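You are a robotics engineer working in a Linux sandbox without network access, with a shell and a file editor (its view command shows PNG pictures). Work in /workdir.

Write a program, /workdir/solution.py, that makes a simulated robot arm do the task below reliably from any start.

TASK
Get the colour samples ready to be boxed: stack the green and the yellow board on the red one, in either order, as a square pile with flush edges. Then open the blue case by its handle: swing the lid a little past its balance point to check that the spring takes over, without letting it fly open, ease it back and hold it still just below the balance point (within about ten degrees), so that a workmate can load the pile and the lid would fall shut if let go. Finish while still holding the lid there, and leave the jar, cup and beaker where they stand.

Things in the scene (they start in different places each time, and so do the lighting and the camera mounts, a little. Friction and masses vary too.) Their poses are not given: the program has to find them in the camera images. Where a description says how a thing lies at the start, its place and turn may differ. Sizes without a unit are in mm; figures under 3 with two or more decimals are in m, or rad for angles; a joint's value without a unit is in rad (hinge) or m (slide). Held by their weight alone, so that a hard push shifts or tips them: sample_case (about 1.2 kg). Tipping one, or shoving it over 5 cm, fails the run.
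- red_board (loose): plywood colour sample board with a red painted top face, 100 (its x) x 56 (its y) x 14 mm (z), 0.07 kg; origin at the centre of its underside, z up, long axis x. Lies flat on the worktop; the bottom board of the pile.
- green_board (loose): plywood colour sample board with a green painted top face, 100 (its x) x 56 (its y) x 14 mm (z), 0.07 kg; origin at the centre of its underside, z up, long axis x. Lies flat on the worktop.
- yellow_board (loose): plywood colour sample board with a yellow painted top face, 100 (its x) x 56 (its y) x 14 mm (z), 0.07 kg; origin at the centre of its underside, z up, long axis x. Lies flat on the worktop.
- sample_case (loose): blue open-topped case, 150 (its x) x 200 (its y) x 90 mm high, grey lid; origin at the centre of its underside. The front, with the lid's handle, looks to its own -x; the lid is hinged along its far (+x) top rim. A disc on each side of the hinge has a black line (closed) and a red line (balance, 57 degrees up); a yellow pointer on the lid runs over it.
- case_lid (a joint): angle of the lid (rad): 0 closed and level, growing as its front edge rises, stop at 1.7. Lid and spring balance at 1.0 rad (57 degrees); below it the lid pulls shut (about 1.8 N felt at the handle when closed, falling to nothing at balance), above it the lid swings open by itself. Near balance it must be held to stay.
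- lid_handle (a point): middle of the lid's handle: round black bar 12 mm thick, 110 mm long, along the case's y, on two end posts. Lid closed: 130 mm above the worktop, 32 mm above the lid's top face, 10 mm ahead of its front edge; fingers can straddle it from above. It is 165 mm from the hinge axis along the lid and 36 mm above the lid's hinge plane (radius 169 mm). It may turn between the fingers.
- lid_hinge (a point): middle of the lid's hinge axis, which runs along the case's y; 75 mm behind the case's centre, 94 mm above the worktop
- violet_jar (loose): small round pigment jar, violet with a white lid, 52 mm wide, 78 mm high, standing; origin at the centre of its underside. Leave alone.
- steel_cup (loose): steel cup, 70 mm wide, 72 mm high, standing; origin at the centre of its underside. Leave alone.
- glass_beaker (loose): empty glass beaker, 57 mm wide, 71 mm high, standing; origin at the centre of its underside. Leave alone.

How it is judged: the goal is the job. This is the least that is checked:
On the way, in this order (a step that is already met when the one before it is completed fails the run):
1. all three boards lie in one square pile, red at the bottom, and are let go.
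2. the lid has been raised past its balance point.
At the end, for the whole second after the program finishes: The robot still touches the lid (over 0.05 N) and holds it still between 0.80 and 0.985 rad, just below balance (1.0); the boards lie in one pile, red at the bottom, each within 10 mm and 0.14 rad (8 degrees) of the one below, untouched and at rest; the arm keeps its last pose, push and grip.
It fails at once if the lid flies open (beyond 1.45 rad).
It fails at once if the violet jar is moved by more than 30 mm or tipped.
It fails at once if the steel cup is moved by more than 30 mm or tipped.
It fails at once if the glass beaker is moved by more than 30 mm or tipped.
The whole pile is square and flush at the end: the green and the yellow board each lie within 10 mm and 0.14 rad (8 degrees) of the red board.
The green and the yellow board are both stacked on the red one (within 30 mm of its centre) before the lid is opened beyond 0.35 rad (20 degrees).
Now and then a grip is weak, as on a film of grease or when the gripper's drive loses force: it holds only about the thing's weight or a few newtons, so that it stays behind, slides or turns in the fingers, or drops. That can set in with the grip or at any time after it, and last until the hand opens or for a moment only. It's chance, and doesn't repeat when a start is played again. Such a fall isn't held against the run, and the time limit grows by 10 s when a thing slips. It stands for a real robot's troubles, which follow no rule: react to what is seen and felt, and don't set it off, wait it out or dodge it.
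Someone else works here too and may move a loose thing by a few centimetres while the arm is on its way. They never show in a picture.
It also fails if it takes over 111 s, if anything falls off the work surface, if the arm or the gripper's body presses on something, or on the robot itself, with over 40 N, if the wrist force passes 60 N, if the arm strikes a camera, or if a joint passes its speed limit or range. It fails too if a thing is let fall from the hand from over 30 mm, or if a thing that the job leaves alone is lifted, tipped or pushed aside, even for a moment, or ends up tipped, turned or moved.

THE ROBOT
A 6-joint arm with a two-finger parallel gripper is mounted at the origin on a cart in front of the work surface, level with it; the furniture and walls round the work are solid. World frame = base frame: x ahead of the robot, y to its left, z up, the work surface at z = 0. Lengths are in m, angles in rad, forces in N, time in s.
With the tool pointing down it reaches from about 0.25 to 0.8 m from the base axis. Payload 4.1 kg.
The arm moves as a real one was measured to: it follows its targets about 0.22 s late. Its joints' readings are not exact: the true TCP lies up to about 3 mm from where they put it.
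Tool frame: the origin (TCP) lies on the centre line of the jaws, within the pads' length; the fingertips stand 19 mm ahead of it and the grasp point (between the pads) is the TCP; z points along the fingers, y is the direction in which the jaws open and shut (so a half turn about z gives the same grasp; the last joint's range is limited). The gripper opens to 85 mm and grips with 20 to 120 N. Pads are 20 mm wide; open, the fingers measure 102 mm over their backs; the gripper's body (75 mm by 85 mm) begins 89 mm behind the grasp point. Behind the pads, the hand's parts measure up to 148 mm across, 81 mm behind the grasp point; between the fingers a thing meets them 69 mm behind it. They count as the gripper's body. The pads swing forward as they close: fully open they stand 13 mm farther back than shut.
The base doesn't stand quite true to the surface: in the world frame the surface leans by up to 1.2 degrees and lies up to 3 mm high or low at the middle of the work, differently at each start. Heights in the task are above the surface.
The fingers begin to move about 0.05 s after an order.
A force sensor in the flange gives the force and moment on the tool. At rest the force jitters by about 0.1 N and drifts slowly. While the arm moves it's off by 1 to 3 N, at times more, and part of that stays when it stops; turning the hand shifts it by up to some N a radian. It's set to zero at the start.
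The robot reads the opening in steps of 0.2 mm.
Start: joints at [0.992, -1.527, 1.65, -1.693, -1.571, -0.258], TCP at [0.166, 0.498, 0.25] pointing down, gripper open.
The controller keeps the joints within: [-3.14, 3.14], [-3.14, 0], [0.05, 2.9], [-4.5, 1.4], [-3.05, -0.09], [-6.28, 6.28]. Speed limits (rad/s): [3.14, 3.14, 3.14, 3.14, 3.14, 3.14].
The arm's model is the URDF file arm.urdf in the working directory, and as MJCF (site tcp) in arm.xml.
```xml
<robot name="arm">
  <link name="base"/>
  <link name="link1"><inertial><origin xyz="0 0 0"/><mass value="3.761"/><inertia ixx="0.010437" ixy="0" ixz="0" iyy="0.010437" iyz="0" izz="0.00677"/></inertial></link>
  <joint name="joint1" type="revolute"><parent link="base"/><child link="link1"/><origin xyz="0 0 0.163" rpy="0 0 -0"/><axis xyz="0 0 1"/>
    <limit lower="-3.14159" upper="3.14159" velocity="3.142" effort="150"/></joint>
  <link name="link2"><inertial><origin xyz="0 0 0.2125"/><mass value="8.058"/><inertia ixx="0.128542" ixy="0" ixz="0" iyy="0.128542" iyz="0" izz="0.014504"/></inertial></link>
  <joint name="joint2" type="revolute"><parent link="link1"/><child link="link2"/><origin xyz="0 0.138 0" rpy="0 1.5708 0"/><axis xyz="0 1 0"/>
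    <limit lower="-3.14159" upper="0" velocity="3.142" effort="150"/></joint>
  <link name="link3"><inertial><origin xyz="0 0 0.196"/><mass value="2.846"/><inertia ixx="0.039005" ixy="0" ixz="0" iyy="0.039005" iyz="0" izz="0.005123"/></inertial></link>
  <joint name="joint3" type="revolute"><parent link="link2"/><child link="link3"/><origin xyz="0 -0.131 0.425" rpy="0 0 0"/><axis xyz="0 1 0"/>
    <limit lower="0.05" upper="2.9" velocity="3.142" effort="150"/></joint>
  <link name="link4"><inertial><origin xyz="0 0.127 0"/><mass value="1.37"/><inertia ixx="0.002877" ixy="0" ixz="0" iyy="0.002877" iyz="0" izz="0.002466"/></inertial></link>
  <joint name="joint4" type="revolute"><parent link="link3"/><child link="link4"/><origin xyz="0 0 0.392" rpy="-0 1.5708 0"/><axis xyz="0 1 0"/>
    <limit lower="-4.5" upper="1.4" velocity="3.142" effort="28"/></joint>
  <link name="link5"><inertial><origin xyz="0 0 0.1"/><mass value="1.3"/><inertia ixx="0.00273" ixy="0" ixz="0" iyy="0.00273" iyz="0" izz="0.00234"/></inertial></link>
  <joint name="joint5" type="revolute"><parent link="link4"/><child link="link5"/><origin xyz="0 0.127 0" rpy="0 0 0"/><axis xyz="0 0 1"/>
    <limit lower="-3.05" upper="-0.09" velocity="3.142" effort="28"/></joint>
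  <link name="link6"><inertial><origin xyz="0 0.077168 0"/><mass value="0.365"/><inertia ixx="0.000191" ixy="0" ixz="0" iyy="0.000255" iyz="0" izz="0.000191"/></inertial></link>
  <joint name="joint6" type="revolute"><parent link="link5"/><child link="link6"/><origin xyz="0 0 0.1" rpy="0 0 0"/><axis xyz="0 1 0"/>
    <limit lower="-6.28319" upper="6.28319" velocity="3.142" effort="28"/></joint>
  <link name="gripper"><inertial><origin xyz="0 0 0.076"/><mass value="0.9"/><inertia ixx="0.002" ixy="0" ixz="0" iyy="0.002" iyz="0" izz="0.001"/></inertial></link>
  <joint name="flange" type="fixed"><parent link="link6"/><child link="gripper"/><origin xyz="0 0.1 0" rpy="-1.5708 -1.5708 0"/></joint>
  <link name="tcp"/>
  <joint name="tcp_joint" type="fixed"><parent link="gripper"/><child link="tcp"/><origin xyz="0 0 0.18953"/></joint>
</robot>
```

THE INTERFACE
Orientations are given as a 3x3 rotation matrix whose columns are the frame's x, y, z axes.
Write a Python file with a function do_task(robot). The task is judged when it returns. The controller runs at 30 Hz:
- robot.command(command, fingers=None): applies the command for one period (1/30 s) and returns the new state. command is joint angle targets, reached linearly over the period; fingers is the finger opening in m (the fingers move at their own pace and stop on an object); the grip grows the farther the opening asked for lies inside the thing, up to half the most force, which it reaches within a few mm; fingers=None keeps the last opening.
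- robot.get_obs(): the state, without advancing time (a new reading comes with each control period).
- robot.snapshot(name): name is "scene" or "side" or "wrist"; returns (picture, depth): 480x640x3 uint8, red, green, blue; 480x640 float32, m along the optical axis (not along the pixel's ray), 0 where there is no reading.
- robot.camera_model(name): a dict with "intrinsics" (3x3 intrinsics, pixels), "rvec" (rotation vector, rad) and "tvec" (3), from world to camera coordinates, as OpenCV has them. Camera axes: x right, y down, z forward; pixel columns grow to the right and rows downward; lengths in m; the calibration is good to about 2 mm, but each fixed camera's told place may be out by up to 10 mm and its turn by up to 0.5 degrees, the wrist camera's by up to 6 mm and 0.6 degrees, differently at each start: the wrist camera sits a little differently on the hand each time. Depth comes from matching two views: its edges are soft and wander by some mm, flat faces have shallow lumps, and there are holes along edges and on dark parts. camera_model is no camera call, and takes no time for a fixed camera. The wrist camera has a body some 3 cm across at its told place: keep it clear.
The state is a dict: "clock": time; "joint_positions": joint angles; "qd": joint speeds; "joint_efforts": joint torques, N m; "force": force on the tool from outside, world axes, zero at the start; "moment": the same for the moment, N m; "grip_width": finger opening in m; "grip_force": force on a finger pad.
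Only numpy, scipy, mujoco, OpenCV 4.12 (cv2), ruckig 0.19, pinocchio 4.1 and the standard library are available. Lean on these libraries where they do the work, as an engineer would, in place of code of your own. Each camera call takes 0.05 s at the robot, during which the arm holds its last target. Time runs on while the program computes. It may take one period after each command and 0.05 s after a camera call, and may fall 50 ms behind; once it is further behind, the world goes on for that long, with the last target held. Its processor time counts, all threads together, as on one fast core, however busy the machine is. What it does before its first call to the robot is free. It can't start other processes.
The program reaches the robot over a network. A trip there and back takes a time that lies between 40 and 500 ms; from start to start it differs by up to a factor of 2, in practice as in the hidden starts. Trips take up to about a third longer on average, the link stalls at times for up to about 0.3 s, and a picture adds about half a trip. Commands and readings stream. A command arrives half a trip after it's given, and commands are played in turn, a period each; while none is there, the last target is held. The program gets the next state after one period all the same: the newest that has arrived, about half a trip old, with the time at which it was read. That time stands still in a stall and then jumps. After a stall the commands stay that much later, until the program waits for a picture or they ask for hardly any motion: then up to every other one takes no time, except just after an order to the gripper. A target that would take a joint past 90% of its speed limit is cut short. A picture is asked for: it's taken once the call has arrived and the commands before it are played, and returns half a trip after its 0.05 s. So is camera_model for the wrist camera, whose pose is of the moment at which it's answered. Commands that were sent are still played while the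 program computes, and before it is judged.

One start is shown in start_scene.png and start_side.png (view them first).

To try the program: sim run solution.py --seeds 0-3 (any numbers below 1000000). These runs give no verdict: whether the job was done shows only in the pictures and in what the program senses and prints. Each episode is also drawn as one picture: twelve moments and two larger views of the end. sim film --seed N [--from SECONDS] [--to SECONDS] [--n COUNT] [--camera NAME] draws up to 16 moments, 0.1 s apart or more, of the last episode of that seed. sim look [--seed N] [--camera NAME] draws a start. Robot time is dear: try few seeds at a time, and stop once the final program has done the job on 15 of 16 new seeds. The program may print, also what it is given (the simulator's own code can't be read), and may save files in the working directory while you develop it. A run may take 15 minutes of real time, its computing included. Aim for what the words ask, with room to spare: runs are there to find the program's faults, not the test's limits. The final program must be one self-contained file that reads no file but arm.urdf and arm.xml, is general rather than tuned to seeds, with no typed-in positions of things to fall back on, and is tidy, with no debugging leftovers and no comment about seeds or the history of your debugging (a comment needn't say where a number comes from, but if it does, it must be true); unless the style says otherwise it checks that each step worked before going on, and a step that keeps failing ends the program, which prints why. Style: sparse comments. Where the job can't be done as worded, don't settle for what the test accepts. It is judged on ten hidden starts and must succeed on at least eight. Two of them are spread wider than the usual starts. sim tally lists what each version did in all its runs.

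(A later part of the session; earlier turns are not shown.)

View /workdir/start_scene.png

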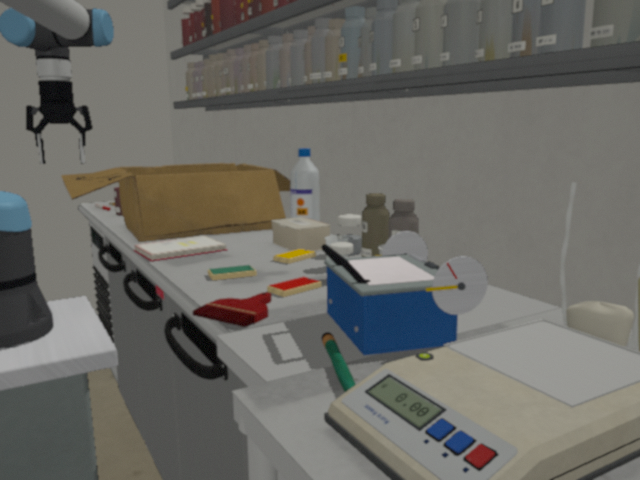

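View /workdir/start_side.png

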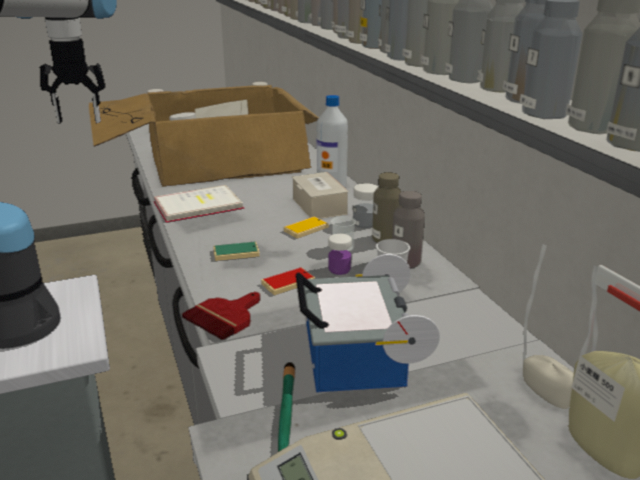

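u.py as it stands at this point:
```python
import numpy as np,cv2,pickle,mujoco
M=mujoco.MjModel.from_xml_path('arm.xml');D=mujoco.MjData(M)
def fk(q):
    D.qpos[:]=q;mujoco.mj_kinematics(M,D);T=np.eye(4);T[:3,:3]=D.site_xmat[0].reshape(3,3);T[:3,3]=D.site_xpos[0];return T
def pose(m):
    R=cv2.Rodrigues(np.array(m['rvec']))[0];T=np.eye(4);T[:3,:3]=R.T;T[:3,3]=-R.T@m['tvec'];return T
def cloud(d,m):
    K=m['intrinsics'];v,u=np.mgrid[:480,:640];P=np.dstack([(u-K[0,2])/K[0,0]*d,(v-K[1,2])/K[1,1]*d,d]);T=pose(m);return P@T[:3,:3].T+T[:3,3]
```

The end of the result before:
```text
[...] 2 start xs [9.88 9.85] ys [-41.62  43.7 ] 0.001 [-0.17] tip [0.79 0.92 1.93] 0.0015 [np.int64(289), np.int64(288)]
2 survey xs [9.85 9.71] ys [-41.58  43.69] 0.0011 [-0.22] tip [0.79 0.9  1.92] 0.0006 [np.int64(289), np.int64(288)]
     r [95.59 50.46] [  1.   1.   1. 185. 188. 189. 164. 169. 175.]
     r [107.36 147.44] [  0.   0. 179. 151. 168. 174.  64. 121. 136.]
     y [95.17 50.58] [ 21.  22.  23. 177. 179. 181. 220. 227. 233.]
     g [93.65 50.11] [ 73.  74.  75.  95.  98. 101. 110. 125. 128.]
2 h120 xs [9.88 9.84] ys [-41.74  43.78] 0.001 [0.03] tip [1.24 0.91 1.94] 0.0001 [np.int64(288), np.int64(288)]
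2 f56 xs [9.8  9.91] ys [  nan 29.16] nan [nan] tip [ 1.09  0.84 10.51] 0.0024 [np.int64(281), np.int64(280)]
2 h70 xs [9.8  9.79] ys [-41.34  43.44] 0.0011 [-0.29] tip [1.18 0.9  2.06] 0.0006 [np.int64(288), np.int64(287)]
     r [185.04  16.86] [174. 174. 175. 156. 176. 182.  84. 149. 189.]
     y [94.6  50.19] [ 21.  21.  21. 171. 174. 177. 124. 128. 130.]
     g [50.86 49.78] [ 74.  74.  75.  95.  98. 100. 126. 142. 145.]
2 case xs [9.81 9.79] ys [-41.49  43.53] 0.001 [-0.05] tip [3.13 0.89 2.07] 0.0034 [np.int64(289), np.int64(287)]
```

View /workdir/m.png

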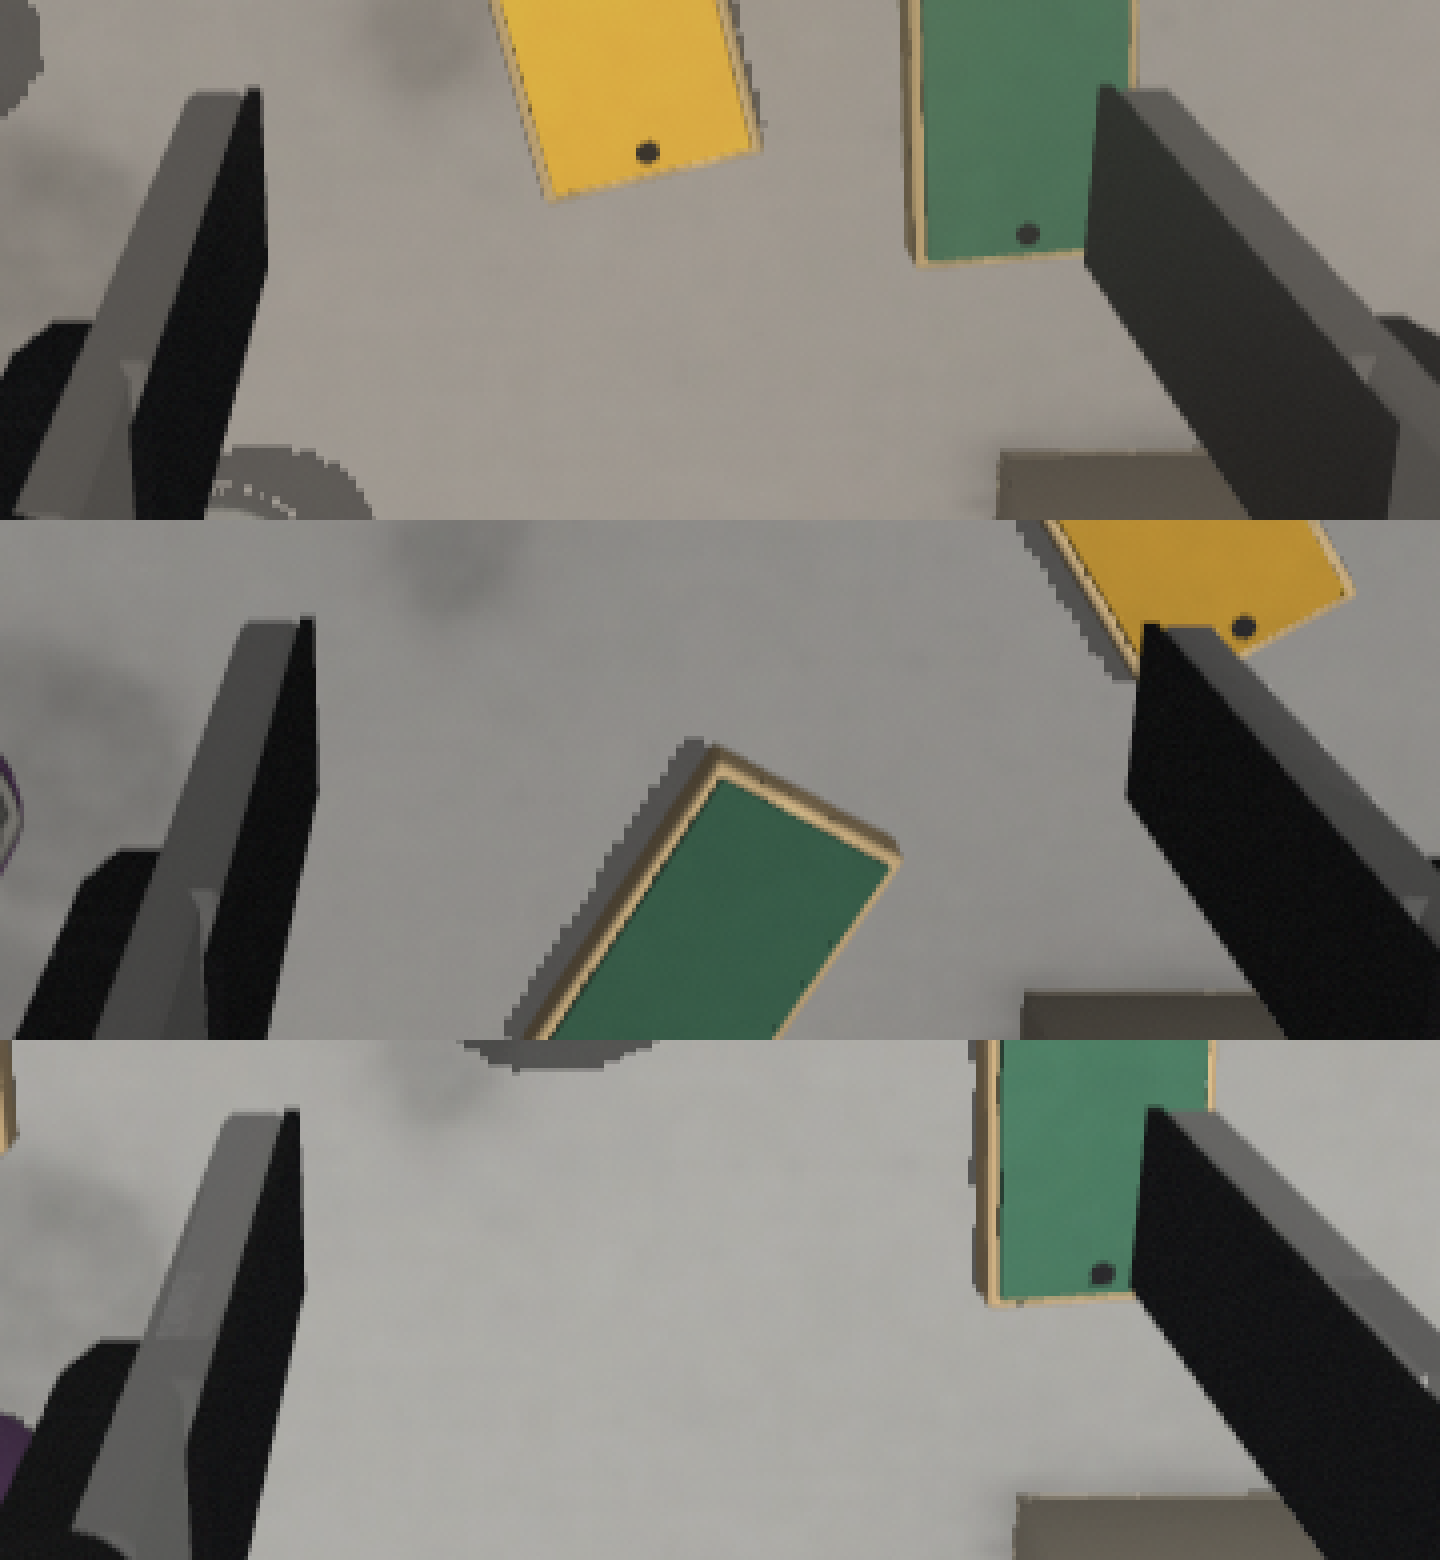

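```bash
cd /workdir; cat > solution.py <<'E'
"""Stack the colour boards, then try the case's spring and hold its lid just below balance."""
from dataclasses import dataclass

import cv2
import mujoco
import numpy as np
from scipy.optimize import least_squares
from scipy.spatial.transform import Rotation

RATE = 30
JOINT_LOW = np.array([-3.14, -3.14, 0.05, -4.5, -3.05, -6.28])
JOINT_HIGH = np.array([3.14, 0.0, 2.9, 1.4, -0.09, 6.28])
FORCE_GUARD = 25.0
UP = np.array([0.0, 0.0, 1.0])
FLIP = np.diag([1.0, -1.0, -1.0, 1.0])

OPEN = 0.085
TIP_OPEN = 0.006          # fingertips ahead of the TCP, fully open
TIP_ON_BOARD = 0.0147     # the same, closed on a board
FINGER_HALF_WIDTH = 0.0095

BOARD_LENGTH, BOARD_WIDTH, BOARD_THICKNESS = 0.100, 0.056, 0.014
PAINT_HALF = np.array([0.047, 0.025])
PAINT_AREA = 4 * PAINT_HALF.prod()
# OpenCV hue, hue tolerance, least saturation
COLOURS = {"red": (0, 8, 125), "yellow": (24, 8, 140), "green": (72, 18, 50), "blue": (108, 10, 130)}
BOARDS = ("red", "green", "yellow")
GRASP_RISE = TIP_ON_BOARD - BOARD_THICKNESS + 0.003   # TCP above the top face of a held board
TALL = 0.05               # taller things are mapped, lower ones are always passed over
SURVEY_HEIGHT = 0.31

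BAR = 0.012
BAR_HEIGHT, LID_HEIGHT = 0.130, 0.098
BAR_ALONG, BAR_ABOVE = 0.165, 0.036
BALANCE = 1.0
HAND_LEAN = 0.33          # makes the fingers point at the hinge when the lid is near balance
LOOSE = BAR + 0.008


class Failure(Exception):
    """A step did not work."""


def transform(position=(0, 0, 0), rotvec=(0, 0, 0)):
    T = np.eye(4)
    T[:3, :3] = cv2.Rodrigues(np.array(rotvec, float))[0]
    T[:3, 3] = position
    return T


def frame(origin, x, z):
    z = z / np.linalg.norm(z)
    x = x - z * (x @ z)
    x = x / np.linalg.norm(x)
    T = np.eye(4)
    T[:3] = np.column_stack([x, np.cross(z, x), z, origin])
    return T


def pointing_down(position, yaw):
    return transform(position, yaw * UP) @ FLIP


def to_world(T, points):
    return points @ T[:3, :3].T + T[:3, 3]


def to_local(T, points):
    return (points - T[:3, 3]) @ T[:3, :3]


def at_height(T, z):
    T = T.copy()
    T[2, 3] = z
    return T


def facing(T, direction):
    """Of a board's two equivalent frames, the one whose x is nearer to `direction`."""
    return T if T[:3, 0] @ direction >= 0 else T @ transform(rotvec=np.pi * UP)


def misfit(a, b):
    """Sideways distance and turn between two board frames."""
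    d = np.linalg.inv(a) @ facing(b, a[:3, 0])
    return np.hypot(d[0, 3], d[1, 3]), abs(np.arctan2(d[1, 0], d[0, 0]))


def angle_between(a, b):
    return np.arccos(np.clip(a @ b, -1, 1))


def rotation_between(a, b):
    return Rotation.from_matrix(b[:3, :3] @ a[:3, :3].T).as_rotvec()


def line(a, b):
    turn = rotation_between(a, b)

    def pose(s):
        T = transform(rotvec=s * turn) @ a
        T[:3, 3] = (1 - s) * a[:3, 3] + s * b[:3, 3]
        return T
    return pose


def fit_plane(points, limits):
    """Frame on the dominant plane of `points`, z up; outliers are cut at each limit in turn."""
    inliers = points
    for limit in limits:
        if len(inliers) < 20:
            return None
        centre = inliers.mean(0)
        normal = np.linalg.eigh(np.cov(inliers.T))[1][:, 0]
        inliers = points[abs((points - centre) @ normal) < limit]
    return frame(centre, np.array([1.0, 0, 0]), normal * np.sign(normal[2]))


def grow(mask, size):
    return cv2.dilate(mask.astype(np.uint8), np.ones((size, size), np.uint8)) > 0


def blobs(mask, least):
    count, labels, stats, _ = cv2.connectedComponentsWithStats(mask.astype(np.uint8))
    areas = stats[:, cv2.CC_STAT_AREA]
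    return [labels == i for i in sorted(range(1, count), key=lambda i: -areas[i]) if areas[i] >= least]


def extent(xy):
    """Short and long side of the smallest rectangle round the points."""
    return np.sort(cv2.minAreaRect((1000 * xy).astype(np.float32))[1]) / 1000


class Arm:
    def __init__(self, robot):
        self.robot = robot
        self.model = mujoco.MjModel.from_xml_path("arm.xml")
        self.data = mujoco.MjData(self.model)
        self.state = robot.get_obs()
        self.target = np.array(self.state["joint_positions"])
        self.fingers = OPEN

    def forward(self, q):
        self.data.qpos[:] = q
        mujoco.mj_kinematics(self.model, self.data)
        T = transform(self.data.site_xpos[0])
        T[:3, :3] = self.data.site_xmat[0].reshape(3, 3)
        return T

    def inverse(self, goal, q):
        jacobian = np.zeros((6, 6))
        for _ in range(20):
            T = self.forward(q)
            error = np.r_[goal[:3, 3] - T[:3, 3], rotation_between(T, goal)]
            if abs(error).max() < 2e-5 and np.all((q > JOINT_LOW) & (q < JOINT_HIGH)):
                return q
            mujoco.mj_comPos(self.model, self.data)
            mujoco.mj_jacSite(self.model, self.data, jacobian[:3], jacobian[3:], 0)
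            q = q + np.linalg.solve(jacobian.T @ jacobian + 1e-6 * np.eye(6), jacobian.T @ error)
        raise Failure(f"{goal[:3, 3].round(3)} is out of reach")

    @property
    def pose(self):
        return self.forward(self.target)

    @property
    def width(self):
        return self.state["grip_width"]

    def send(self, q):
        self.target = q
        self.state = self.robot.command(q, self.fingers)

    def follow(self, path, duration, guarded=False):
        """Run along path(0..1) with least jerk. A guarded move backs out when it meets resistance."""
        t = np.linspace(0, 1, int(duration * RATE) + 2)[1:]
        plan = [self.target]
        for s in t ** 3 * (10 - 15 * t + 6 * t ** 2):
            plan.append(self.inverse(path(s), plan[-1]))
        rest_force = np.array(self.state["force"])
        for i, q in enumerate(plan[1:], 1):
            self.send(q)
            if guarded and np.linalg.norm(self.state["force"] - rest_force) > FORCE_GUARD:
                for back in plan[i::-1]:
                    self.send(back)
                raise Failure("the hand met resistance")

    def move(self, goal, speed=0.45, guarded=False):
        start = self.pose
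        distance = np.linalg.norm(goal[:3, 3] - start[:3, 3])
        turn = np.linalg.norm(rotation_between(start, goal))
        if distance > 1e-4 or turn > 1e-3:
            duration = max(1.875 * distance / speed, np.sqrt(5 * distance), 1.1 * turn, np.sqrt(0.8 * turn))
            self.follow(line(start, goal), duration, guarded)

    def wait(self, done, timeout):
        for _ in range(int(timeout * RATE)):
            self.send(self.target)
            if done():
                return True
        return False

    def settle(self, tolerance=0.002):
        self.wait(lambda: abs(self.state["joint_positions"] - self.target).max() < tolerance, 2.5)

    def open_to(self, width):
        self.fingers = width
        if not self.wait(lambda: abs(self.width - width) < 0.0015, 3.0):
            raise Failure("the fingers did not open")

    def grip(self, size):
        """Close on a thing of this size and tell whether it is there."""
        self.fingers = size - 0.006
        self.wait(lambda: self.width < size - 0.004 or self.state["grip_force"] > 15, 2.0)
        self.wait(lambda: False, 0.15)
        return self.holds(size)

    def holds(self, size):
        return abs(self.width - size) < 0.003


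@dataclass
class Board:
    pose: np.ndarray      # centre of the top face, z up, x along its length
    height: float         # of the top face above the worktop
    tilt: float
    seen: float           # visible share of the paint

    def lies_at(self, level):
        return abs(self.height - (level + 1) * BOARD_THICKNESS) < 0.004 and self.tilt < 0.06


class View:
    """One picture as points in the world; `tool` is given for wrist pictures."""

    def __init__(self, picture, depth, intrinsics, camera, tool=None):
        self.picture, self.depth, self.intrinsics = picture, depth, intrinsics
        self.camera, self.tool = camera, tool
        v, u = np.indices(depth.shape, dtype=np.float32)
        self.rays = self.ray(u, v).astype(np.float32)
        self.points = self.rays * depth[..., None] + camera[:3, 3].astype(np.float32)
        self.valid = depth > 0
        self.table = self.find_table()
        self.heights = (self.points - self.table[:3, 3]) @ self.table[:3, 2]
        grey = np.median(picture[self.valid & (abs(self.heights) < 0.004)][::10], axis=0)
        self.brightness = grey.mean()
        balanced = cv2.transform(picture, np.diag(grey.min() / grey))
        self.hsv = cv2.cvtColor(balanced, cv2.COLOR_RGB2HSV).astype(np.int16)
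        if tool is not None:
            self.in_tool = to_local(tool.astype(np.float32), self.points)

    def ray(self, u, v):
        K = self.intrinsics
        local = np.stack([(u - K[0, 2]) / K[0, 0], (v - K[1, 2]) / K[1, 1], np.ones_like(u)], -1)
        return local @ self.camera[:3, :3].T

    def find_table(self):
        points = self.points[::5, ::5][self.valid[::5, ::5]].astype(float)
        points = points[(abs(points[:, 2]) < 0.03) & (np.hypot(points[:, 0], points[:, 1]) < 1.0)]
        if len(points) < 300:
            raise Failure("the worktop is not in view")
        counts, bins = np.histogram(points[:, 2], 20)
        points = points[abs(points[:, 2] - bins[counts.argmax()]) < 0.012]
        return fit_plane(points, (0.005, 0.003, 0.002, 0.002, 0.002))

    def on_plane(self, plane, pixels):
        """Where the rays of `pixels` meet the xy plane of a frame, in that frame."""
        rays = self.rays[pixels] @ plane[:3, :3]
        eye = to_local(plane, self.camera[:3, 3])
        return eye[:2] - rays[:, :2] * eye[2] / rays[:, 2:]

    def area(self, pixels, normal):
        return np.sum(self.depth[pixels] ** 2 / abs(self.rays[pixels] @ normal)) / self.intrinsics[0, 0] ** 2

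    def paint(self, colour):
        hue, tolerance, saturation = COLOURS[colour]
        h, s, v = np.moveaxis(self.hsv, -1, 0)
        mask = (abs((h - hue + 90) % 180 - 90) <= tolerance) & (s > saturation) & (v > 25)
        return cv2.morphologyEx(mask.astype(np.uint8), cv2.MORPH_OPEN, np.ones((3, 3), np.uint8)) > 0

    def surroundings(self):
        """Pixels with depth that show neither the hand nor what it holds."""
        x, y, z = np.moveaxis(self.in_tool, -1, 0)
        hand = self.valid & (abs(x) < 0.085) & (abs(y) < 0.085) & (z < 0.024)
        return self.valid & ~grow(hand, 15)

    def rough_board(self, colour):
        for blob in blobs(self.paint(colour) & self.valid, 60):
            centre = np.median(self.points[blob], axis=0)
            if abs(centre[2]) < 0.06 and 0.25 < np.hypot(*centre[:2]) < 0.8:
                short, long = extent(self.on_plane(transform(centre), blob))
                if 0.03 < short < 0.075 and 0.06 < long < 0.12:
                    return centre
        return None

    def rough_case(self):
        for blob in blobs(self.paint("blue") & self.valid, 600):
            wall = np.median(self.points[blob], axis=0)
            if 0 < wall[2] < LID_HEIGHT and np.hypot(*wall[:2]) < 0.9:
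                away = (wall - self.camera[:3, 3]) * [1, 1, 0]
                return wall + 0.09 * away / np.linalg.norm(away)
        return None

    def board(self, colour, least_seen=0.5):
        for blob in blobs(self.paint(colour), 400):
            board = self.fit_board(blob)
            if board and board.seen >= least_seen:
                return board
        return None

    def fit_board(self, blob):
        plane = fit_plane(self.points[~grow(~blob, 7) & self.valid][::3].astype(float), (0.003, 0.002, 0.002))
        if plane is None or plane[2, 2] < 0.5:
            return None
        normal = self.table[:3, 2]
        tilt = angle_between(plane[:3, 2], normal)
        if tilt < 0.04:
            plane = frame(plane[:3, 3], plane[:3, 0], normal)
        contour = max(cv2.findContours(blob.astype(np.uint8), cv2.RETR_EXTERNAL, cv2.CHAIN_APPROX_NONE)[0], key=len)
        pixels = contour[::2, 0, 1], contour[::2, 0, 0]
        hidden = self.valid & ((self.points - plane[:3, 3]) @ plane[:3, 2] > 0.005)
        hidden[[0, -1]] = hidden[:, [0, -1]] = True
        fit = fit_paint(self.on_plane(plane, pixels), ~grow(hidden, 9)[pixels])
        if fit is None:
            return None
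        pose = plane @ transform((fit[0], fit[1], 0), fit[2] * UP)
        seen = self.area(blob & self.valid, plane[:3, 2]) / PAINT_AREA
        return Board(pose, to_local(self.table, pose[:3, 3])[2], tilt, seen)

    def shows_under(self, colour, pose):
        """Whether paint of this colour sticks out from under the board at `pose`."""
        pixels = self.paint(colour) & self.valid
        near = np.all(abs(to_local(pose, self.points[pixels])[:, :2]) < PAINT_HALF + 0.012, axis=1)
        pixels[pixels] = near
        return self.area(pixels, UP) > 25e-6

    def hinge(self):
        """The hinge's frame (the case's axes), from the handle of the closed lid."""
        clear = self.surroundings()
        dark = self.picture.max(-1) < 0.5 * self.brightness
        high = clear & (abs(self.heights - BAR_HEIGHT) < 0.012)
        level = self.table @ transform(BAR_HEIGHT * UP)
        for blob in blobs(high & dark, 300):
            short, long = extent(self.on_plane(level, blob))
            if not (short < 0.035 and 0.095 < long < 0.14):
                continue
            xy = self.on_plane(level, blob)
            along = np.linalg.eigh(np.cov(xy.T))[1][:, 1]
            centre = xy.mean(0)
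            centre += along * np.percentile((xy - centre) @ along, [1, 99]).mean()
            outline = self.on_plane(level, grow(blob, 5) & dark & (self.hsv[..., 1] < 130))
            shaft = outline[abs((outline - centre) @ along) < 0.038]
            along = np.linalg.eigh(np.cov(shaft.T))[1][:, 1]
            across = np.array([along[1], -along[0]])
            centre += across * ((shaft.mean(0) - centre) @ across)
            lid = to_local(level, self.points[clear & (abs(self.heights - LID_HEIGHT) < 0.004)])[:, :2] - centre
            lid = lid[np.linalg.norm(lid, axis=1) < 0.12]
            if len(lid) > 2000:
                across *= np.sign(np.median(lid @ across))
                bar = level @ frame(np.r_[centre, 0], np.r_[across, 0], UP)
                return bar @ transform((BAR_ALONG, 0, -BAR_ABOVE))
        return None

    def bar_in_hand(self):
        """Where the handle's axis passes between the fingers, in the tool frame."""
        x, y, z = np.moveaxis(self.in_tool, -1, 0)
        points = self.in_tool[self.valid & (x > 0.018) & (x < 0.036) & (abs(y) < 0.015) & (abs(z) < 0.022)]
        if len(points) < 200:
            return None
        top = np.percentile(points[:, 2], 10)
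        return np.array([0, np.median(points[points[:, 2] < top + 0.0015, 1]), top + BAR / 2])

    def finger_frame(self, width):
        """The tool frame as the open fingers show it, in the supposed tool frame."""
        x, y, z = np.moveaxis(self.in_tool, -1, 0)
        fingers = [self.valid & (z < 0.025) & (abs(x) < 0.03) & (side * y > 0.02) for side in (-1, 1)]
        if min(finger.sum() for finger in fingers) < 1000:
            raise Failure("the fingers are not in the wrist picture")
        rows = max(np.argmax(finger.sum(1) > 5) for finger in fingers) + np.arange(6, 32)
        shade = np.log(self.picture.mean(-1) + 20)
        flanks, edges = [], []
        for side, finger in zip((-1, 1), fingers):
            flank = x[finger & (z > -0.04) & (z < -0.008)]
            flanks.append(np.median(flank[flank > np.percentile(flank, 85) - 0.0015]))
            columns = []
            for row in rows:
                span = np.flatnonzero(finger[row])[0 if side > 0 else -1] + np.arange(-6, 7)
                step = np.maximum(-side * np.diff(shade[row, span]), 1e-6)
                i = 1 + step[1:-1].argmax()
                columns.append(np.average(span[i - 1:i + 2] + 0.5, weights=step[i - 1:i + 2]))
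            edges.append(np.array(columns))
        # The pads' tips are a known width apart, which gives their range.
        ranges = self.intrinsics[0, 0] * width / (edges[1] - edges[0])
        tips = self.camera[:3, 3] + self.ray((edges[0] + edges[1]) / 2, rows.astype(float)) * ranges[:, None]
        tip = np.median(to_local(self.tool, tips), axis=0)
        return np.array([np.mean(flanks) - FINGER_HALF_WIDTH, tip[1], tip[2] - TIP_OPEN,
                         (flanks[0] - flanks[1]) / (width + 0.007)])


def fit_paint(outline, is_edge):
    """x, y and turn of the painted rectangle; outline points that are no true edge need only lie inside."""
    def turned(points, angle):
        c, s = np.cos(angle), np.sin(angle)
        return points @ np.array([[c, -s], [s, c]])

    def outside(p):
        return abs(turned(outline - p[:2], p[2])) - PAINT_HALF

    def residual(p):
        distance = outside(p).max(1)
        return np.where(is_edge, distance, np.maximum(distance, 0))

    guesses = []
    for angle in np.arange(0, np.pi, 0.06):
        local = turned(outline, angle)
        xs, ys = np.array([local.min(0) + PAINT_HALF, local.max(0) - PAINT_HALF]).T
        guesses += [np.r_[turned(np.array([x, y]), -angle), angle] for x in xs for y in ys]
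    guess = min(guesses, key=lambda p: abs(residual(p)).mean())
    fit = least_squares(residual, guess, loss="cauchy", f_scale=0.0006, x_scale=[1, 1, 25]).x
    on_side = (abs(outside(fit)) < 0.0015) & is_edge[:, None]
    if on_side.sum(0).min() < 10 or on_side.any(1).sum() < 0.85 * is_edge.sum():
        return None
    return fit


class Obstacles:
    """The top of everything tall that the wrist camera has seen."""
    CELL = 0.005

    def __init__(self):
        self.tops = {}

    def add(self, view):
        tall = view.surroundings() & (view.heights > TALL) & (view.heights < 0.3)
        points = view.points[~grow(~tall & view.valid, 3) & tall][::3]
        points = points[np.argsort(points[:, 2])]
        cells = np.round(points[:, :2] / self.CELL).astype(int)
        for cell, z in dict(zip(map(tuple, cells.tolist()), points[:, 2].tolist())).items():
            self.tops[cell] = max(z, self.tops.get(cell, z))

    def lowest(self, pose, width, margin, loaded):
        """The lowest TCP height at which the hand, pointing down at `pose`, clears them."""
        if not self.tops:
            return -np.inf
        xy = np.array(list(self.tops)) * self.CELL
        z = np.array(list(self.tops.values()))
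        x, y = ((xy - pose[:2, 3]) @ pose[:2, :2]).T
        # centre x, half length, half width, front face along the tool's z
        parts = [(0, 0.011, width / 2 + 0.009, 0.019), (0, 0.015, width / 2 + 0.02, -0.035),
                 (0, 0.02, width / 2 + 0.035, -0.06), (0, 0.038, 0.043, -0.089), (0.079, 0.02, 0.04, -0.15)]
        if loaded:
            parts.append((0, BOARD_LENGTH / 2, BOARD_WIDTH / 2, 0.019))
        return max(z[(abs(x - cx) < hx + margin) & (abs(y) < hy + margin)].max(initial=-np.inf) + front + margin
                   for cx, hx, hy, front in parts)


class Job:
    def __init__(self, robot):
        self.robot = robot
        self.arm = Arm(robot)
        self.obstacles = Obstacles()
        self.boards = {}
        self.table = np.eye(4)
        model = robot.camera_model("wrist")
        self.intrinsics = np.array(model["intrinsics"])
        self.mount = np.linalg.inv(transform(model["tvec"], model["rvec"]) @ self.arm.pose)

    def say(self, text):
        print(f"[{self.arm.state['clock']:5.1f} s] {text}")

    def attempt(self, what, step, tries=3):
        for _ in range(tries):
            try:
                return step()
            except Failure as failure:
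                self.say(f"{what}: {failure}")
        raise Failure(f"{what} failed {tries} times")

    # Looking

    def fixed_view(self, name):
        model = self.robot.camera_model(name)
        camera = np.linalg.inv(transform(model["tvec"], model["rvec"]))
        return View(*self.robot.snapshot(name), np.array(model["intrinsics"]), camera)

    def wrist_view(self, picture, depth, tool):
        return View(picture, depth, self.intrinsics, tool @ self.mount, tool)

    def look(self):
        self.arm.settle()
        picture, depth = self.robot.snapshot("wrist")
        self.arm.state = self.robot.get_obs()
        return self.wrist_view(picture, depth, self.arm.forward(self.arm.state["joint_positions"]))

    def survey_pose(self, spot, yaw):
        """A high pose that shows `spot` in the part of the wrist picture that the fingers leave free."""
        pose = pointing_down((spot[0], spot[1], SURVEY_HEIGHT), yaw) @ transform((-0.02, 0, 0))
        pose[0, 3] = min(pose[0, 3], 0.62)   # clear of the shelves
        return pose

    def survey(self):
        spots = {}
        for name in ("side", "scene"):
            view = self.fixed_view(name)
            found = {colour: view.rough_board(colour) for colour in BOARDS}
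            spots = {colour: spot for colour, spot in found.items() if spot is not None} | spots
            if len(spots) == len(BOARDS):
                break
        if not spots:
            raise Failure("no board is in sight")
        centre = (np.min(list(spots.values()), axis=0) + np.max(list(spots.values()), axis=0)) / 2
        views = []
        for yaw in (np.pi / 2, np.pi):
            self.arm.move(self.survey_pose(centre, yaw))
            views.append(self.look())
        for view in self.calibrate(views):
            self.obstacles.add(view)
            self.note_boards(view)
            self.table = view.table
        for colour in BOARDS:
            if colour not in self.boards:
                self.search(colour, spots.get(colour, centre))

    def calibrate(self, views):
        """Correct the wrist camera's mount from two pictures taken a quarter turn apart."""
        def redrawn():
            return [self.wrist_view(view.picture, view.depth, view.tool) for view in views]

        # Its tilt is what makes the worktop lean differently in the two.
        effects = [np.cross(view.tool[:3, :2].T, view.table[:3, 2]).T for view in views]
        tilt = np.linalg.lstsq(effects[0] - effects[1], views[1].table[:3, 2] - views[0].table[:3, 2], rcond=None)[0]
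        self.mount = transform(rotvec=np.r_[tilt, 0]) @ self.mount
        *shift, roll = np.mean([view.finger_frame(self.arm.width) for view in redrawn()], axis=0)
        if np.linalg.norm(shift) > 0.018 or max(*abs(tilt), abs(roll)) > 0.03:
            raise Failure("the wrist camera's calibration is implausible")
        self.mount = np.linalg.inv(transform(shift, roll * UP)) @ self.mount
        return redrawn()

    def note_boards(self, view):
        found = {colour: board for colour in BOARDS if (board := view.board(colour))}
        self.boards.update(found)
        return found

    def search(self, colour, spot):
        for yaw in (np.pi, np.pi / 2, 1.4 * np.pi):
            self.travel(self.survey_pose(spot, yaw))
            if colour in self.note_boards(self.look()):
                return
        raise Failure(f"the {colour} board cannot be found")

    # Stacking

    def safe_height(self, pose, loaded):
        floor = self.table[2, 3] - self.table[:2, 2] @ (pose[:2, 3] - self.table[:2, 3]) + TALL
        return max(floor + (0.018 if loaded else 0.008), self.obstacles.lowest(pose, OPEN, 0.015, loaded))

    def travel(self, goal, loaded=False):
        """Go to `goal`, or as far above it as is safe, passing over whatever is in the way."""
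        start = self.arm.pose
        path = line(start, goal)
        shares = np.linspace(0, 1, 16)
        needed = np.array([self.safe_height(path(s), loaded) for s in shares])
        goal = at_height(goal, max(goal[2, 3], needed[-1]))
        first, last = max(start[2, 3], needed[0]), goal[2, 3]
        if np.any(first + shares * (last - first) < needed - 0.002):
            first, last = max(first, needed.max()), max(last, needed.max())
        speed = 0.3 if loaded else 0.45
        for pose in (at_height(start, first), at_height(goal, last), goal):
            self.arm.move(pose, speed)

    def upright_over(self, board):
        """The hand square to the worktop at a board's grasp, its camera on the robot's side."""
        pose = facing(board.pose, -board.pose[:3, 3])
        return frame(pose[:3, 3], pose[:3, 0], self.table[:3, 2]) @ transform(GRASP_RISE * UP) @ FLIP

    def plan_grasp(self, view, board):
        """A grasp, as near the board's middle as there is room for the fingers, and its opening."""
        points = view.points[view.surroundings()][::2]
        points = points[np.linalg.norm(points - board.pose[:3, 3], axis=1) < 0.1]
        middle = facing(board.pose, view.tool[:3, 0]) @ transform(GRASP_RISE * UP) @ FLIP
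        for shift in (0, 0.012, -0.012, 0.024, -0.024, 0.036, -0.036):
            for rise in (0, 0.003):
                grasp = middle @ transform((shift, 0, -rise))
                x, y, z = to_local(grasp, points).T
                in_way = abs(y[(abs(x) < 0.013) & (z < TIP_ON_BOARD - 0.001) & (abs(y) > BOARD_WIDTH / 2 + 0.004)])
                for width in (0.076, 0.068, 0.063):
                    if (np.sum(in_way < width / 2 + 0.01) < 8
                            and self.obstacles.lowest(grasp, width, 0.002, False) < grasp[2, 3]):
                        return grasp, width
        raise Failure("there is no room for the fingers")

    def pick(self, colour):
        arm = self.arm
        arm.fingers = 0.076
        for _ in range(4):
            expected = self.boards[colour]
            self.travel(self.upright_over(expected) @ transform((0, 0, -0.035)))
            view = self.look()
            self.obstacles.add(view)
            board = view.board(colour)
            if board is None:
                self.search(colour, expected.pose[:3, 3])
                continue
            self.boards[colour] = board
            distance, turn = misfit(expected.pose, board.pose)
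            if distance < 0.008 and turn < 0.1:
                break
        else:
            raise Failure(f"the {colour} board is never where it was just seen")
        grasp, arm.fingers = self.plan_grasp(view, board)
        above = grasp @ transform((0, 0, -0.03))
        arm.move(above)
        arm.move(grasp, 0.08, guarded=True)
        arm.settle()
        if not arm.grip(BOARD_WIDTH):
            arm.open_to(0.076)
            arm.move(above)
            raise Failure(f"the fingers missed the {colour} board")

    def check_load(self, colour):
        if self.arm.holds(BOARD_WIDTH):
            return
        spot = self.arm.pose[:3, 3]
        self.say(f"the {colour} board slipped")
        self.arm.move(at_height(self.arm.pose, spot[2] + 0.04))
        self.arm.fingers = OPEN
        self.search(colour, (spot + self.boards[colour].pose[:3, 3]) / 2)
        raise Failure(f"the {colour} board had to be found again")

    def look_ahead(self, colour, below):
        """Carry the held board to just short of the board `below`; measure both in one picture."""
        back, rise = 0.035, 0.035
        for _ in range(4):
            expected = self.boards[below]
            self.travel(self.upright_over(expected) @ transform((-back, 0, -rise)), loaded=True)
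            view = self.look()
            self.check_load(colour)
            held, base = view.board(colour, 0.3), view.board(below, 0.2)
            if held is None:
                break
            if base is None:
                back, rise = 0.09, rise + 0.06
                continue
            self.boards[below] = base
            if rise < 0.04 and misfit(expected.pose, base.pose)[0] < 0.015:
                return np.linalg.inv(view.tool) @ facing(held.pose, view.tool[:3, 0]), base
            back, rise = 0.035, 0.035
        return None, None

    def set_down(self, colour, in_hand, goal):
        """Lay the held board, which is at `in_hand` in the tool frame, with its top face at `goal`."""
        arm = self.arm
        release = facing(goal, arm.pose[:3, 0]) @ transform(0.0012 * UP) @ np.linalg.inv(in_hand)
        self.travel(release, loaded=True)
        # Pause where the fingers could not yet press on a board that has dropped out of them.
        arm.move(at_height(release, release[2, 3] + 0.013), 0.12, guarded=True)
        arm.settle()
        self.check_load(colour)
        arm.move(release, 0.06, guarded=True)
        arm.settle()
        arm.open_to(0.068)
        arm.move(at_height(release, release[2, 3] + 0.035))
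        self.boards[colour].pose = goal

    def put_back(self, colour, in_hand):
        self.set_down(colour, in_hand, self.boards[colour].pose)

    def inspect(self, pile):
        """Look straight down on the pile; return its top board if that is level and hides the others."""
        top = pile[-1]
        for _ in range(2):
            self.arm.fingers = OPEN
            self.travel(self.upright_over(self.boards[top]) @ transform((-0.055, 0, -0.1)))
            view = self.look()
            board = self.note_boards(view).get(top)
            if board:
                covers = not any(view.shows_under(colour, board.pose) for colour in pile[:-1])
                return board if covers and board.lies_at(len(pile) - 1) else None
            self.search(top, self.boards[top].pose[:3, 3])
        return None

    def stack(self, colour, pile):
        self.pick(colour)
        as_gripped = np.linalg.inv(self.arm.pose) @ facing(self.boards[colour].pose, self.arm.pose[:3, 0])
        laid = self.boards[pile[-1]].pose
        in_hand, base = self.look_ahead(colour, pile[-1])
        if base is None:
            self.put_back(colour, as_gripped)
            self.search(pile[-1], laid[:3, 3])
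            raise Failure(f"the {pile[-1]} board could not be sighted")
        self.set_down(colour, in_hand, base.pose @ transform(BOARD_THICKNESS * UP))
        board = self.inspect(pile + [colour])
        if board is None:
            raise Failure("the pile is not flush")
        distance, turn = misfit(base.pose, board.pose)
        self.say(f"{colour} on {pile[-1]}: {1000 * distance:.1f} mm and {np.degrees(turn):.1f} degrees off")
        if distance > 0.0035 or turn > 0.045:
            raise Failure("the pile is not square")

    def build_pile(self):
        red = self.boards["red"].pose
        pile = ["red"]
        for colour in sorted(BOARDS[1:], key=lambda colour: misfit(red, self.boards[colour].pose)[0]):
            self.attempt(f"stacking {colour}", lambda: self.stack(colour, pile), 4)
            pile.append(colour)

    # The lid

    def find_hinge(self):
        for name in ("side", "scene"):
            spot = self.fixed_view(name).rough_case()
            if spot is None:
                continue
            self.arm.fingers = OPEN
            self.travel(at_height(self.arm.pose, max(self.arm.pose[2, 3], 0.22)))
            self.travel(self.survey_pose(spot - [0.03, 0, 0], np.pi / 2))
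            hinge = self.look().hinge()
            if hinge is not None:
                return hinge
        raise Failure("the handle cannot be found")

    @staticmethod
    def hand_on_bar(hinge, angle):
        bar = hinge @ transform(rotvec=(0, angle, 0)) @ transform((-BAR_ALONG, 0, BAR_ABOVE))
        pose = hinge @ transform(rotvec=(0, -HAND_LEAN, 0)) @ pointing_down((0, 0, 0), np.pi / 2)
        pose[:3, 3] = bar[:3, 3]
        return pose

    def take_handle(self):
        arm = self.arm
        hinge = self.find_hinge()
        arm.fingers = 0.045
        for _ in range(3):
            expected = self.hand_on_bar(hinge, 0)
            arm.move(expected @ transform((0, 0, -0.055)))
            hinge = self.look().hinge()
            if hinge is None:
                raise Failure("the handle is out of sight")
            grasp = self.hand_on_bar(hinge, 0)
            if np.linalg.norm(grasp[:3, 3] - expected[:3, 3]) < 0.008:
                break
        arm.move(grasp @ transform((0, 0, -0.045)))
        arm.move(grasp, 0.09, guarded=True)
        arm.settle()
        return hinge

    def swing(self, hinge, goal):
        start = self.lid_angle(hinge, self.arm.pose[:3, 3])
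        duration = 0.8 + 3.0 * abs(goal - start)
        self.arm.follow(lambda s: self.hand_on_bar(hinge, start + s * (goal - start)), duration, guarded=True)
        self.arm.settle()

    @staticmethod
    def lid_angle(hinge, bar):
        x, _, z = to_local(hinge, bar)
        return np.arctan2(z, -x) - np.arctan2(BAR_ABOVE, BAR_ALONG)

    def sight_bar(self, hinge):
        """The lid's angle, and how far the handle is off the jaws' centre in the opening direction."""
        view = self.look()
        bar = view.bar_in_hand()
        if bar is None:
            raise Failure("the handle is not between the fingers")
        return self.lid_angle(hinge, to_world(view.tool, bar)), bar[1]

    def swing_until(self, hinge, angles, side):
        """With loose fingers, try each angle until the lid leans on the finger at `side` by itself."""
        for angle in angles:
            self.swing(hinge, angle)
            angle, offset = self.sight_bar(hinge)
            if side * offset > (LOOSE - BAR) / 4:
                return angle
        raise Failure("the spring does not take over" if side > 0 else "the lid does not pull shut")

    def let_go_of_lid(self, hinge):
        if self.arm.grip(BAR):
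            self.swing(hinge, 0)
        self.arm.open_to(0.045)
        self.arm.move(self.arm.pose @ transform((0, 0, -0.06)))

    def work_lid(self):
        arm = self.arm
        hinge = self.take_handle()
        try:
            if not arm.grip(BAR):
                raise Failure("the fingers missed the handle")
            self.swing(hinge, BALANCE - 0.25)
            if not arm.holds(BAR):
                raise Failure("the handle slipped")
            arm.open_to(LOOSE)
            angle = self.swing_until(hinge, BALANCE + np.array([0.11, 0.17, 0.23]), 1)
            self.say(f"the spring carries the lid on to the far finger at {angle:.3f} rad")
            angle = self.swing_until(hinge, BALANCE - np.array([0.09, 0.13]), -1)
            self.say(f"the lid pulls shut against the near finger at {angle:.3f} rad")
            gripped = arm.grip(BAR)
            angle, _ = self.sight_bar(hinge)
            if not gripped or not BALANCE - 0.16 < angle < BALANCE - 0.04:
                raise Failure("the lid is not held just below balance")
        except Failure:
            self.let_go_of_lid(hinge)
            raise
        self.say(f"holding the lid at {angle:.3f} rad")

    def run(self):
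        self.attempt("finding the boards", self.survey, 2)
        self.build_pile()
        self.attempt("opening the case", self.work_lid)


def do_task(robot):
    job = Job(robot)
    try:
        job.run()
    except Failure as failure:
        job.say(f"giving up: {failure}")
E
cat > tail.py <<'E'

import pickle,os,time,traceback
_do=do_task
def do_task(robot):
    L=[];V=[]
    _send=Arm.send
    def send(self,q):
        _send(self,q);L.append((q,self.fingers,self.state))
    Arm.send=send
    _look=Job.look
    def look(self):
        v=_look(self);V.append((self.arm.state['clock'],v.picture,v.depth,v.intrinsics,v.camera,v.tool));return v
    Job.look=look
    _cal=Job.calibrate
    def cal(self,v):
        m=self.mount.copy();r=_cal(self,v);d=self.mount@np.linalg.inv(m)
        print('cal',(d[:3,3]*1e3).round(1),np.degrees(cv2.Rodrigues(d[:3,:3])[0].ravel()).round(2));return r
    Job.calibrate=cal
    _sb=View.bar_in_hand
    def sb(self):
        b=_sb(self);print('bar',None if b is None else (b*1e3).round(1));return b
    View.bar_in_hand=sb
    _h=View.hinge
    def h(self):
        b=_h(self);print('hinge',None if b is None else ((b[:3,3]*1e3).round(1),np.degrees(np.arctan2(b[1,0],b[0,0])).round(2),b[:2,2].round(4)));return b
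    View.hinge=h
    exec(globals().get('HOOK',''),globals())
    try:_do(robot)
    except Exception: print(traceback.format_exc())
    fn=f'd/r_{int(time.time())%100000}_{os.getpid()}.pkl';print(fn)
    pickle.dump((L,V),open(fn,'wb'))
E
cat > t1.py <<'E'
from solution import *
import pickle,glob,time
from u import fk,pose
np.set_printoptions(precision=4,suppress=True,linewidth=170)
for f in sorted(glob.glob('d/p1_*')):
  out,log=pickle.load(open(f,'rb'))
  for tag,im,d,m,o in out:
    t=time.time()
    if tag=='start':continue
    if tag in('side','scene'):
      v=View(im,d,m['intrinsics'],pose(m));print(tag,[v.rough_board(c) for c in BOARDS],v.rough_case());continue
    v=View(im,d,m['intrinsics'],pose(m),fk(o['joint_positions']));t1=time.time()
    if 'case' in tag:
      h=v.hinge();print(tag,None if h is None else (h[:3,3],h[:3,0]))
    else:
      for c in BOARDS:
        b=v.board(c,.2)
        if b:print(tag,c,b.pose[:3,3],np.degrees(np.arctan(b.pose[1,0]/b.pose[0,0])).round(2),round(b.height,4),round(b.tilt,3),round(b.seen,2))
    if o['grip_width']>.08:print('   ff',v.finger_frame(o['grip_width']),round(t1-t,2),round(time.time()-t1,2))
E
OMP_NUM_THREADS=1 python t1.py
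```

```text
side [array([0.4721, 0.0473, 0.0079], dtype=float32), array([0.5749, 0.2452, 0.0056], dtype=float32), array([0.5505, 0.1435, 0.0054], dtype=float32)] [ 0.5607 -0.208   0.0377]
scene [array([0.4733, 0.0486, 0.0157], dtype=float32), array([0.568 , 0.2457, 0.0157], dtype=float32), array([0.5476, 0.1501, 0.0141], dtype=float32)] [ 0.5558 -0.2061  0.045 ]
   ff [-0.0019 -0.0033 -0.0027 -0.0035] 0.02 0.09
h120 red [0.4739 0.0454 0.0206] 0.41 0.0142 0.001 0.96
h120 green [0.571  0.2447 0.0177] 4.37 0.0141 0.002 0.82
h120 yellow [0.5492 0.144  0.0189] 14.91 0.0142 0.002 0.96
   ff [-0.0021 -0.0033 -0.0025 -0.0035] 0.03 0.07
f56 red [0.4738 0.0454 0.0207] 0.5 0.0141 0.001 0.96
f56 green [0.5709 0.2449 0.0178] 4.44 0.0141 0.0 0.95
f56 yellow [0.5491 0.1439 0.0189] 14.77 0.0141 0.001 0.96
f12 red [0.4738 0.0454 0.0207] 0.49 0.0142 0.0 0.96
f12 yellow [0.5494 0.1438 0.019 ] 14.26 0.0142 0.002 0.85
h70 red [0.472  0.0458 0.0205] 0.13 0.0142 0.001 0.97
h70 green [0.5706 0.2451 0.0176] 4.31 0.0142 0.002 0.79
h70 yellow [0.5488 0.1444 0.0188] 14.6 0.0141 0.001 0.97
   ff [-0.0021 -0.0032 -0.0025 -0.0026] 0.02 0.07
case (array([ 0.6336, -0.1812,  0.0974]), array([ 0.9843,  0.1752, -0.0221]))
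   ff [-0.002  -0.0032 -0.0025 -0.003 ] 0.02 0.03
case2 (array([ 0.6323, -0.1798,  0.0945]), array([ 0.9843,  0.1747, -0.0232]))
side [array([0.4736, 0.12  , 0.0188], dtype=float32), array([0.6692, 0.177 , 0.024 ], dtype=float32), array([0.5393, 0.2771, 0.0248], dtype=float32)] [ 0.5925 -0.3053  0.0385]
scene [array([0.4575, 0.107 , 0.0201], dtype=float32), array([0.6569, 0.1746, 0.0214], dtype=float32), array([0.5269, 0.2658, 0.0233], dtype=float32)] [ 0.5764 -0.3113  0.0384]
survey red [0.4744 0.1126 0.016 ] -9.5 0.0143 0.003 0.98
survey green [0.6704 0.1718 0.018 ] -29.15 0.0142 0.004 0.97
survey yellow [0.5425 0.2752 0.0186] 32.52 0.0142 0.004 0.9
   ff [-0.0047  0.0019 -0.0013  0.0049] 0.02 0.08
h120 red [0.475  0.1131 0.0167] -9.44 0.0143 0.002 0.98
h120 yellow [0.5426 0.2753 0.0194] 32.7 0.0143 0.001 0.98
   ff [-0.0046  0.002  -0.0013  0.0051] 0.02 0.06
f56 red [0.4749 0.113  0.0167] -9.57 0.0143 0.003 0.98
f56 yellow [0.5426 0.2753 0.0194] 32.67 0.0142 0.0 0.98
f12 red [0.4749 0.113  0.0167] -9.58 0.0142 0.004 0.99
f12 green [0.6882 0.163  0.019 ] -29.3 0.0143 0.002 0.53
f12 yellow [0.543  0.2754 0.0194] 32.39 0.0142 0.001 0.87
h70 red [0.4747 0.113  0.0168] -9.55 0.0142 0.001 0.76
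h70 yellow [0.5424 0.2753 0.0195] 32.65 0.0142 0.001 0.98
   ff [-0.0046  0.0019 -0.0013  0.0073] 0.02 0.05
case (array([ 0.6596, -0.3212,  0.0914]), array([ 0.9794, -0.2018,  0.0046]))
   ff [-0.0046  0.0019 -0.0012  0.0055] 0.02 0.03
case2 (array([ 0.6591, -0.3207,  0.091 ]), array([ 0.9797, -0.2003,  0.0035]))
side [array([ 0.5344, -0.0274,  0.0011], dtype=float32), array([0.5888, 0.245 , 0.0021], dtype=float32), array([ 0.4496,  0.2489, -0.003 ], dtype=float32)] [ 0.5551 -0.353   0.0298]
scene [array([ 0.5232, -0.0286,  0.0051], dtype=float32), array([0.5765, 0.2542, 0.0036], dtype=float32), array([0.4395, 0.2505, 0.0015], dtype=float32)] [ 0.5333 -0.3544  0.0386]
survey red [ 0.5298 -0.0302  0.0179] 0.74 0.0143 0.005 0.98
survey green [0.5703 0.2639 0.0176] 4.0 0.0142 0.001 0.79
survey yellow [0.442  0.2438 0.0145] 31.91 0.0143 0.001 0.98
   ff [ 0.0003  0.0009 -0.0043  0.0016] 0.02 0.09
h120 green [0.5703 0.2655 0.0192] 3.99 0.0142 0.002 0.91
h120 yellow [0.4427 0.2459 0.0158] 31.99 0.0142 0.002 0.98
   ff [ 0.0004  0.0009 -0.0043  0.0004] 0.02 0.05
f56 green [0.5704 0.265  0.0192] 3.45 0.0142 0.002 0.86
f56 yellow [0.4427 0.2459 0.0158] 32.01 0.0142 0.001 0.98
f12 yellow [0.443  0.246  0.0158] 31.77 0.0142 0.002 0.91
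h70 green [0.5697 0.2659 0.0192] 3.74 0.0142 0.003 0.47
h70 yellow [0.4423 0.2464 0.0158] 32.03 0.0142 0.002 0.98
   ff [ 0.0003  0.0009 -0.0041  0.0002] 0.02 0.07
case None
   ff [ 0.0003  0.0009 -0.0042  0.0003] 0.02 0.02
case2 (array([ 0.6195, -0.3434,  0.0937]), array([ 0.9979, -0.0638,  0.0117]))
```

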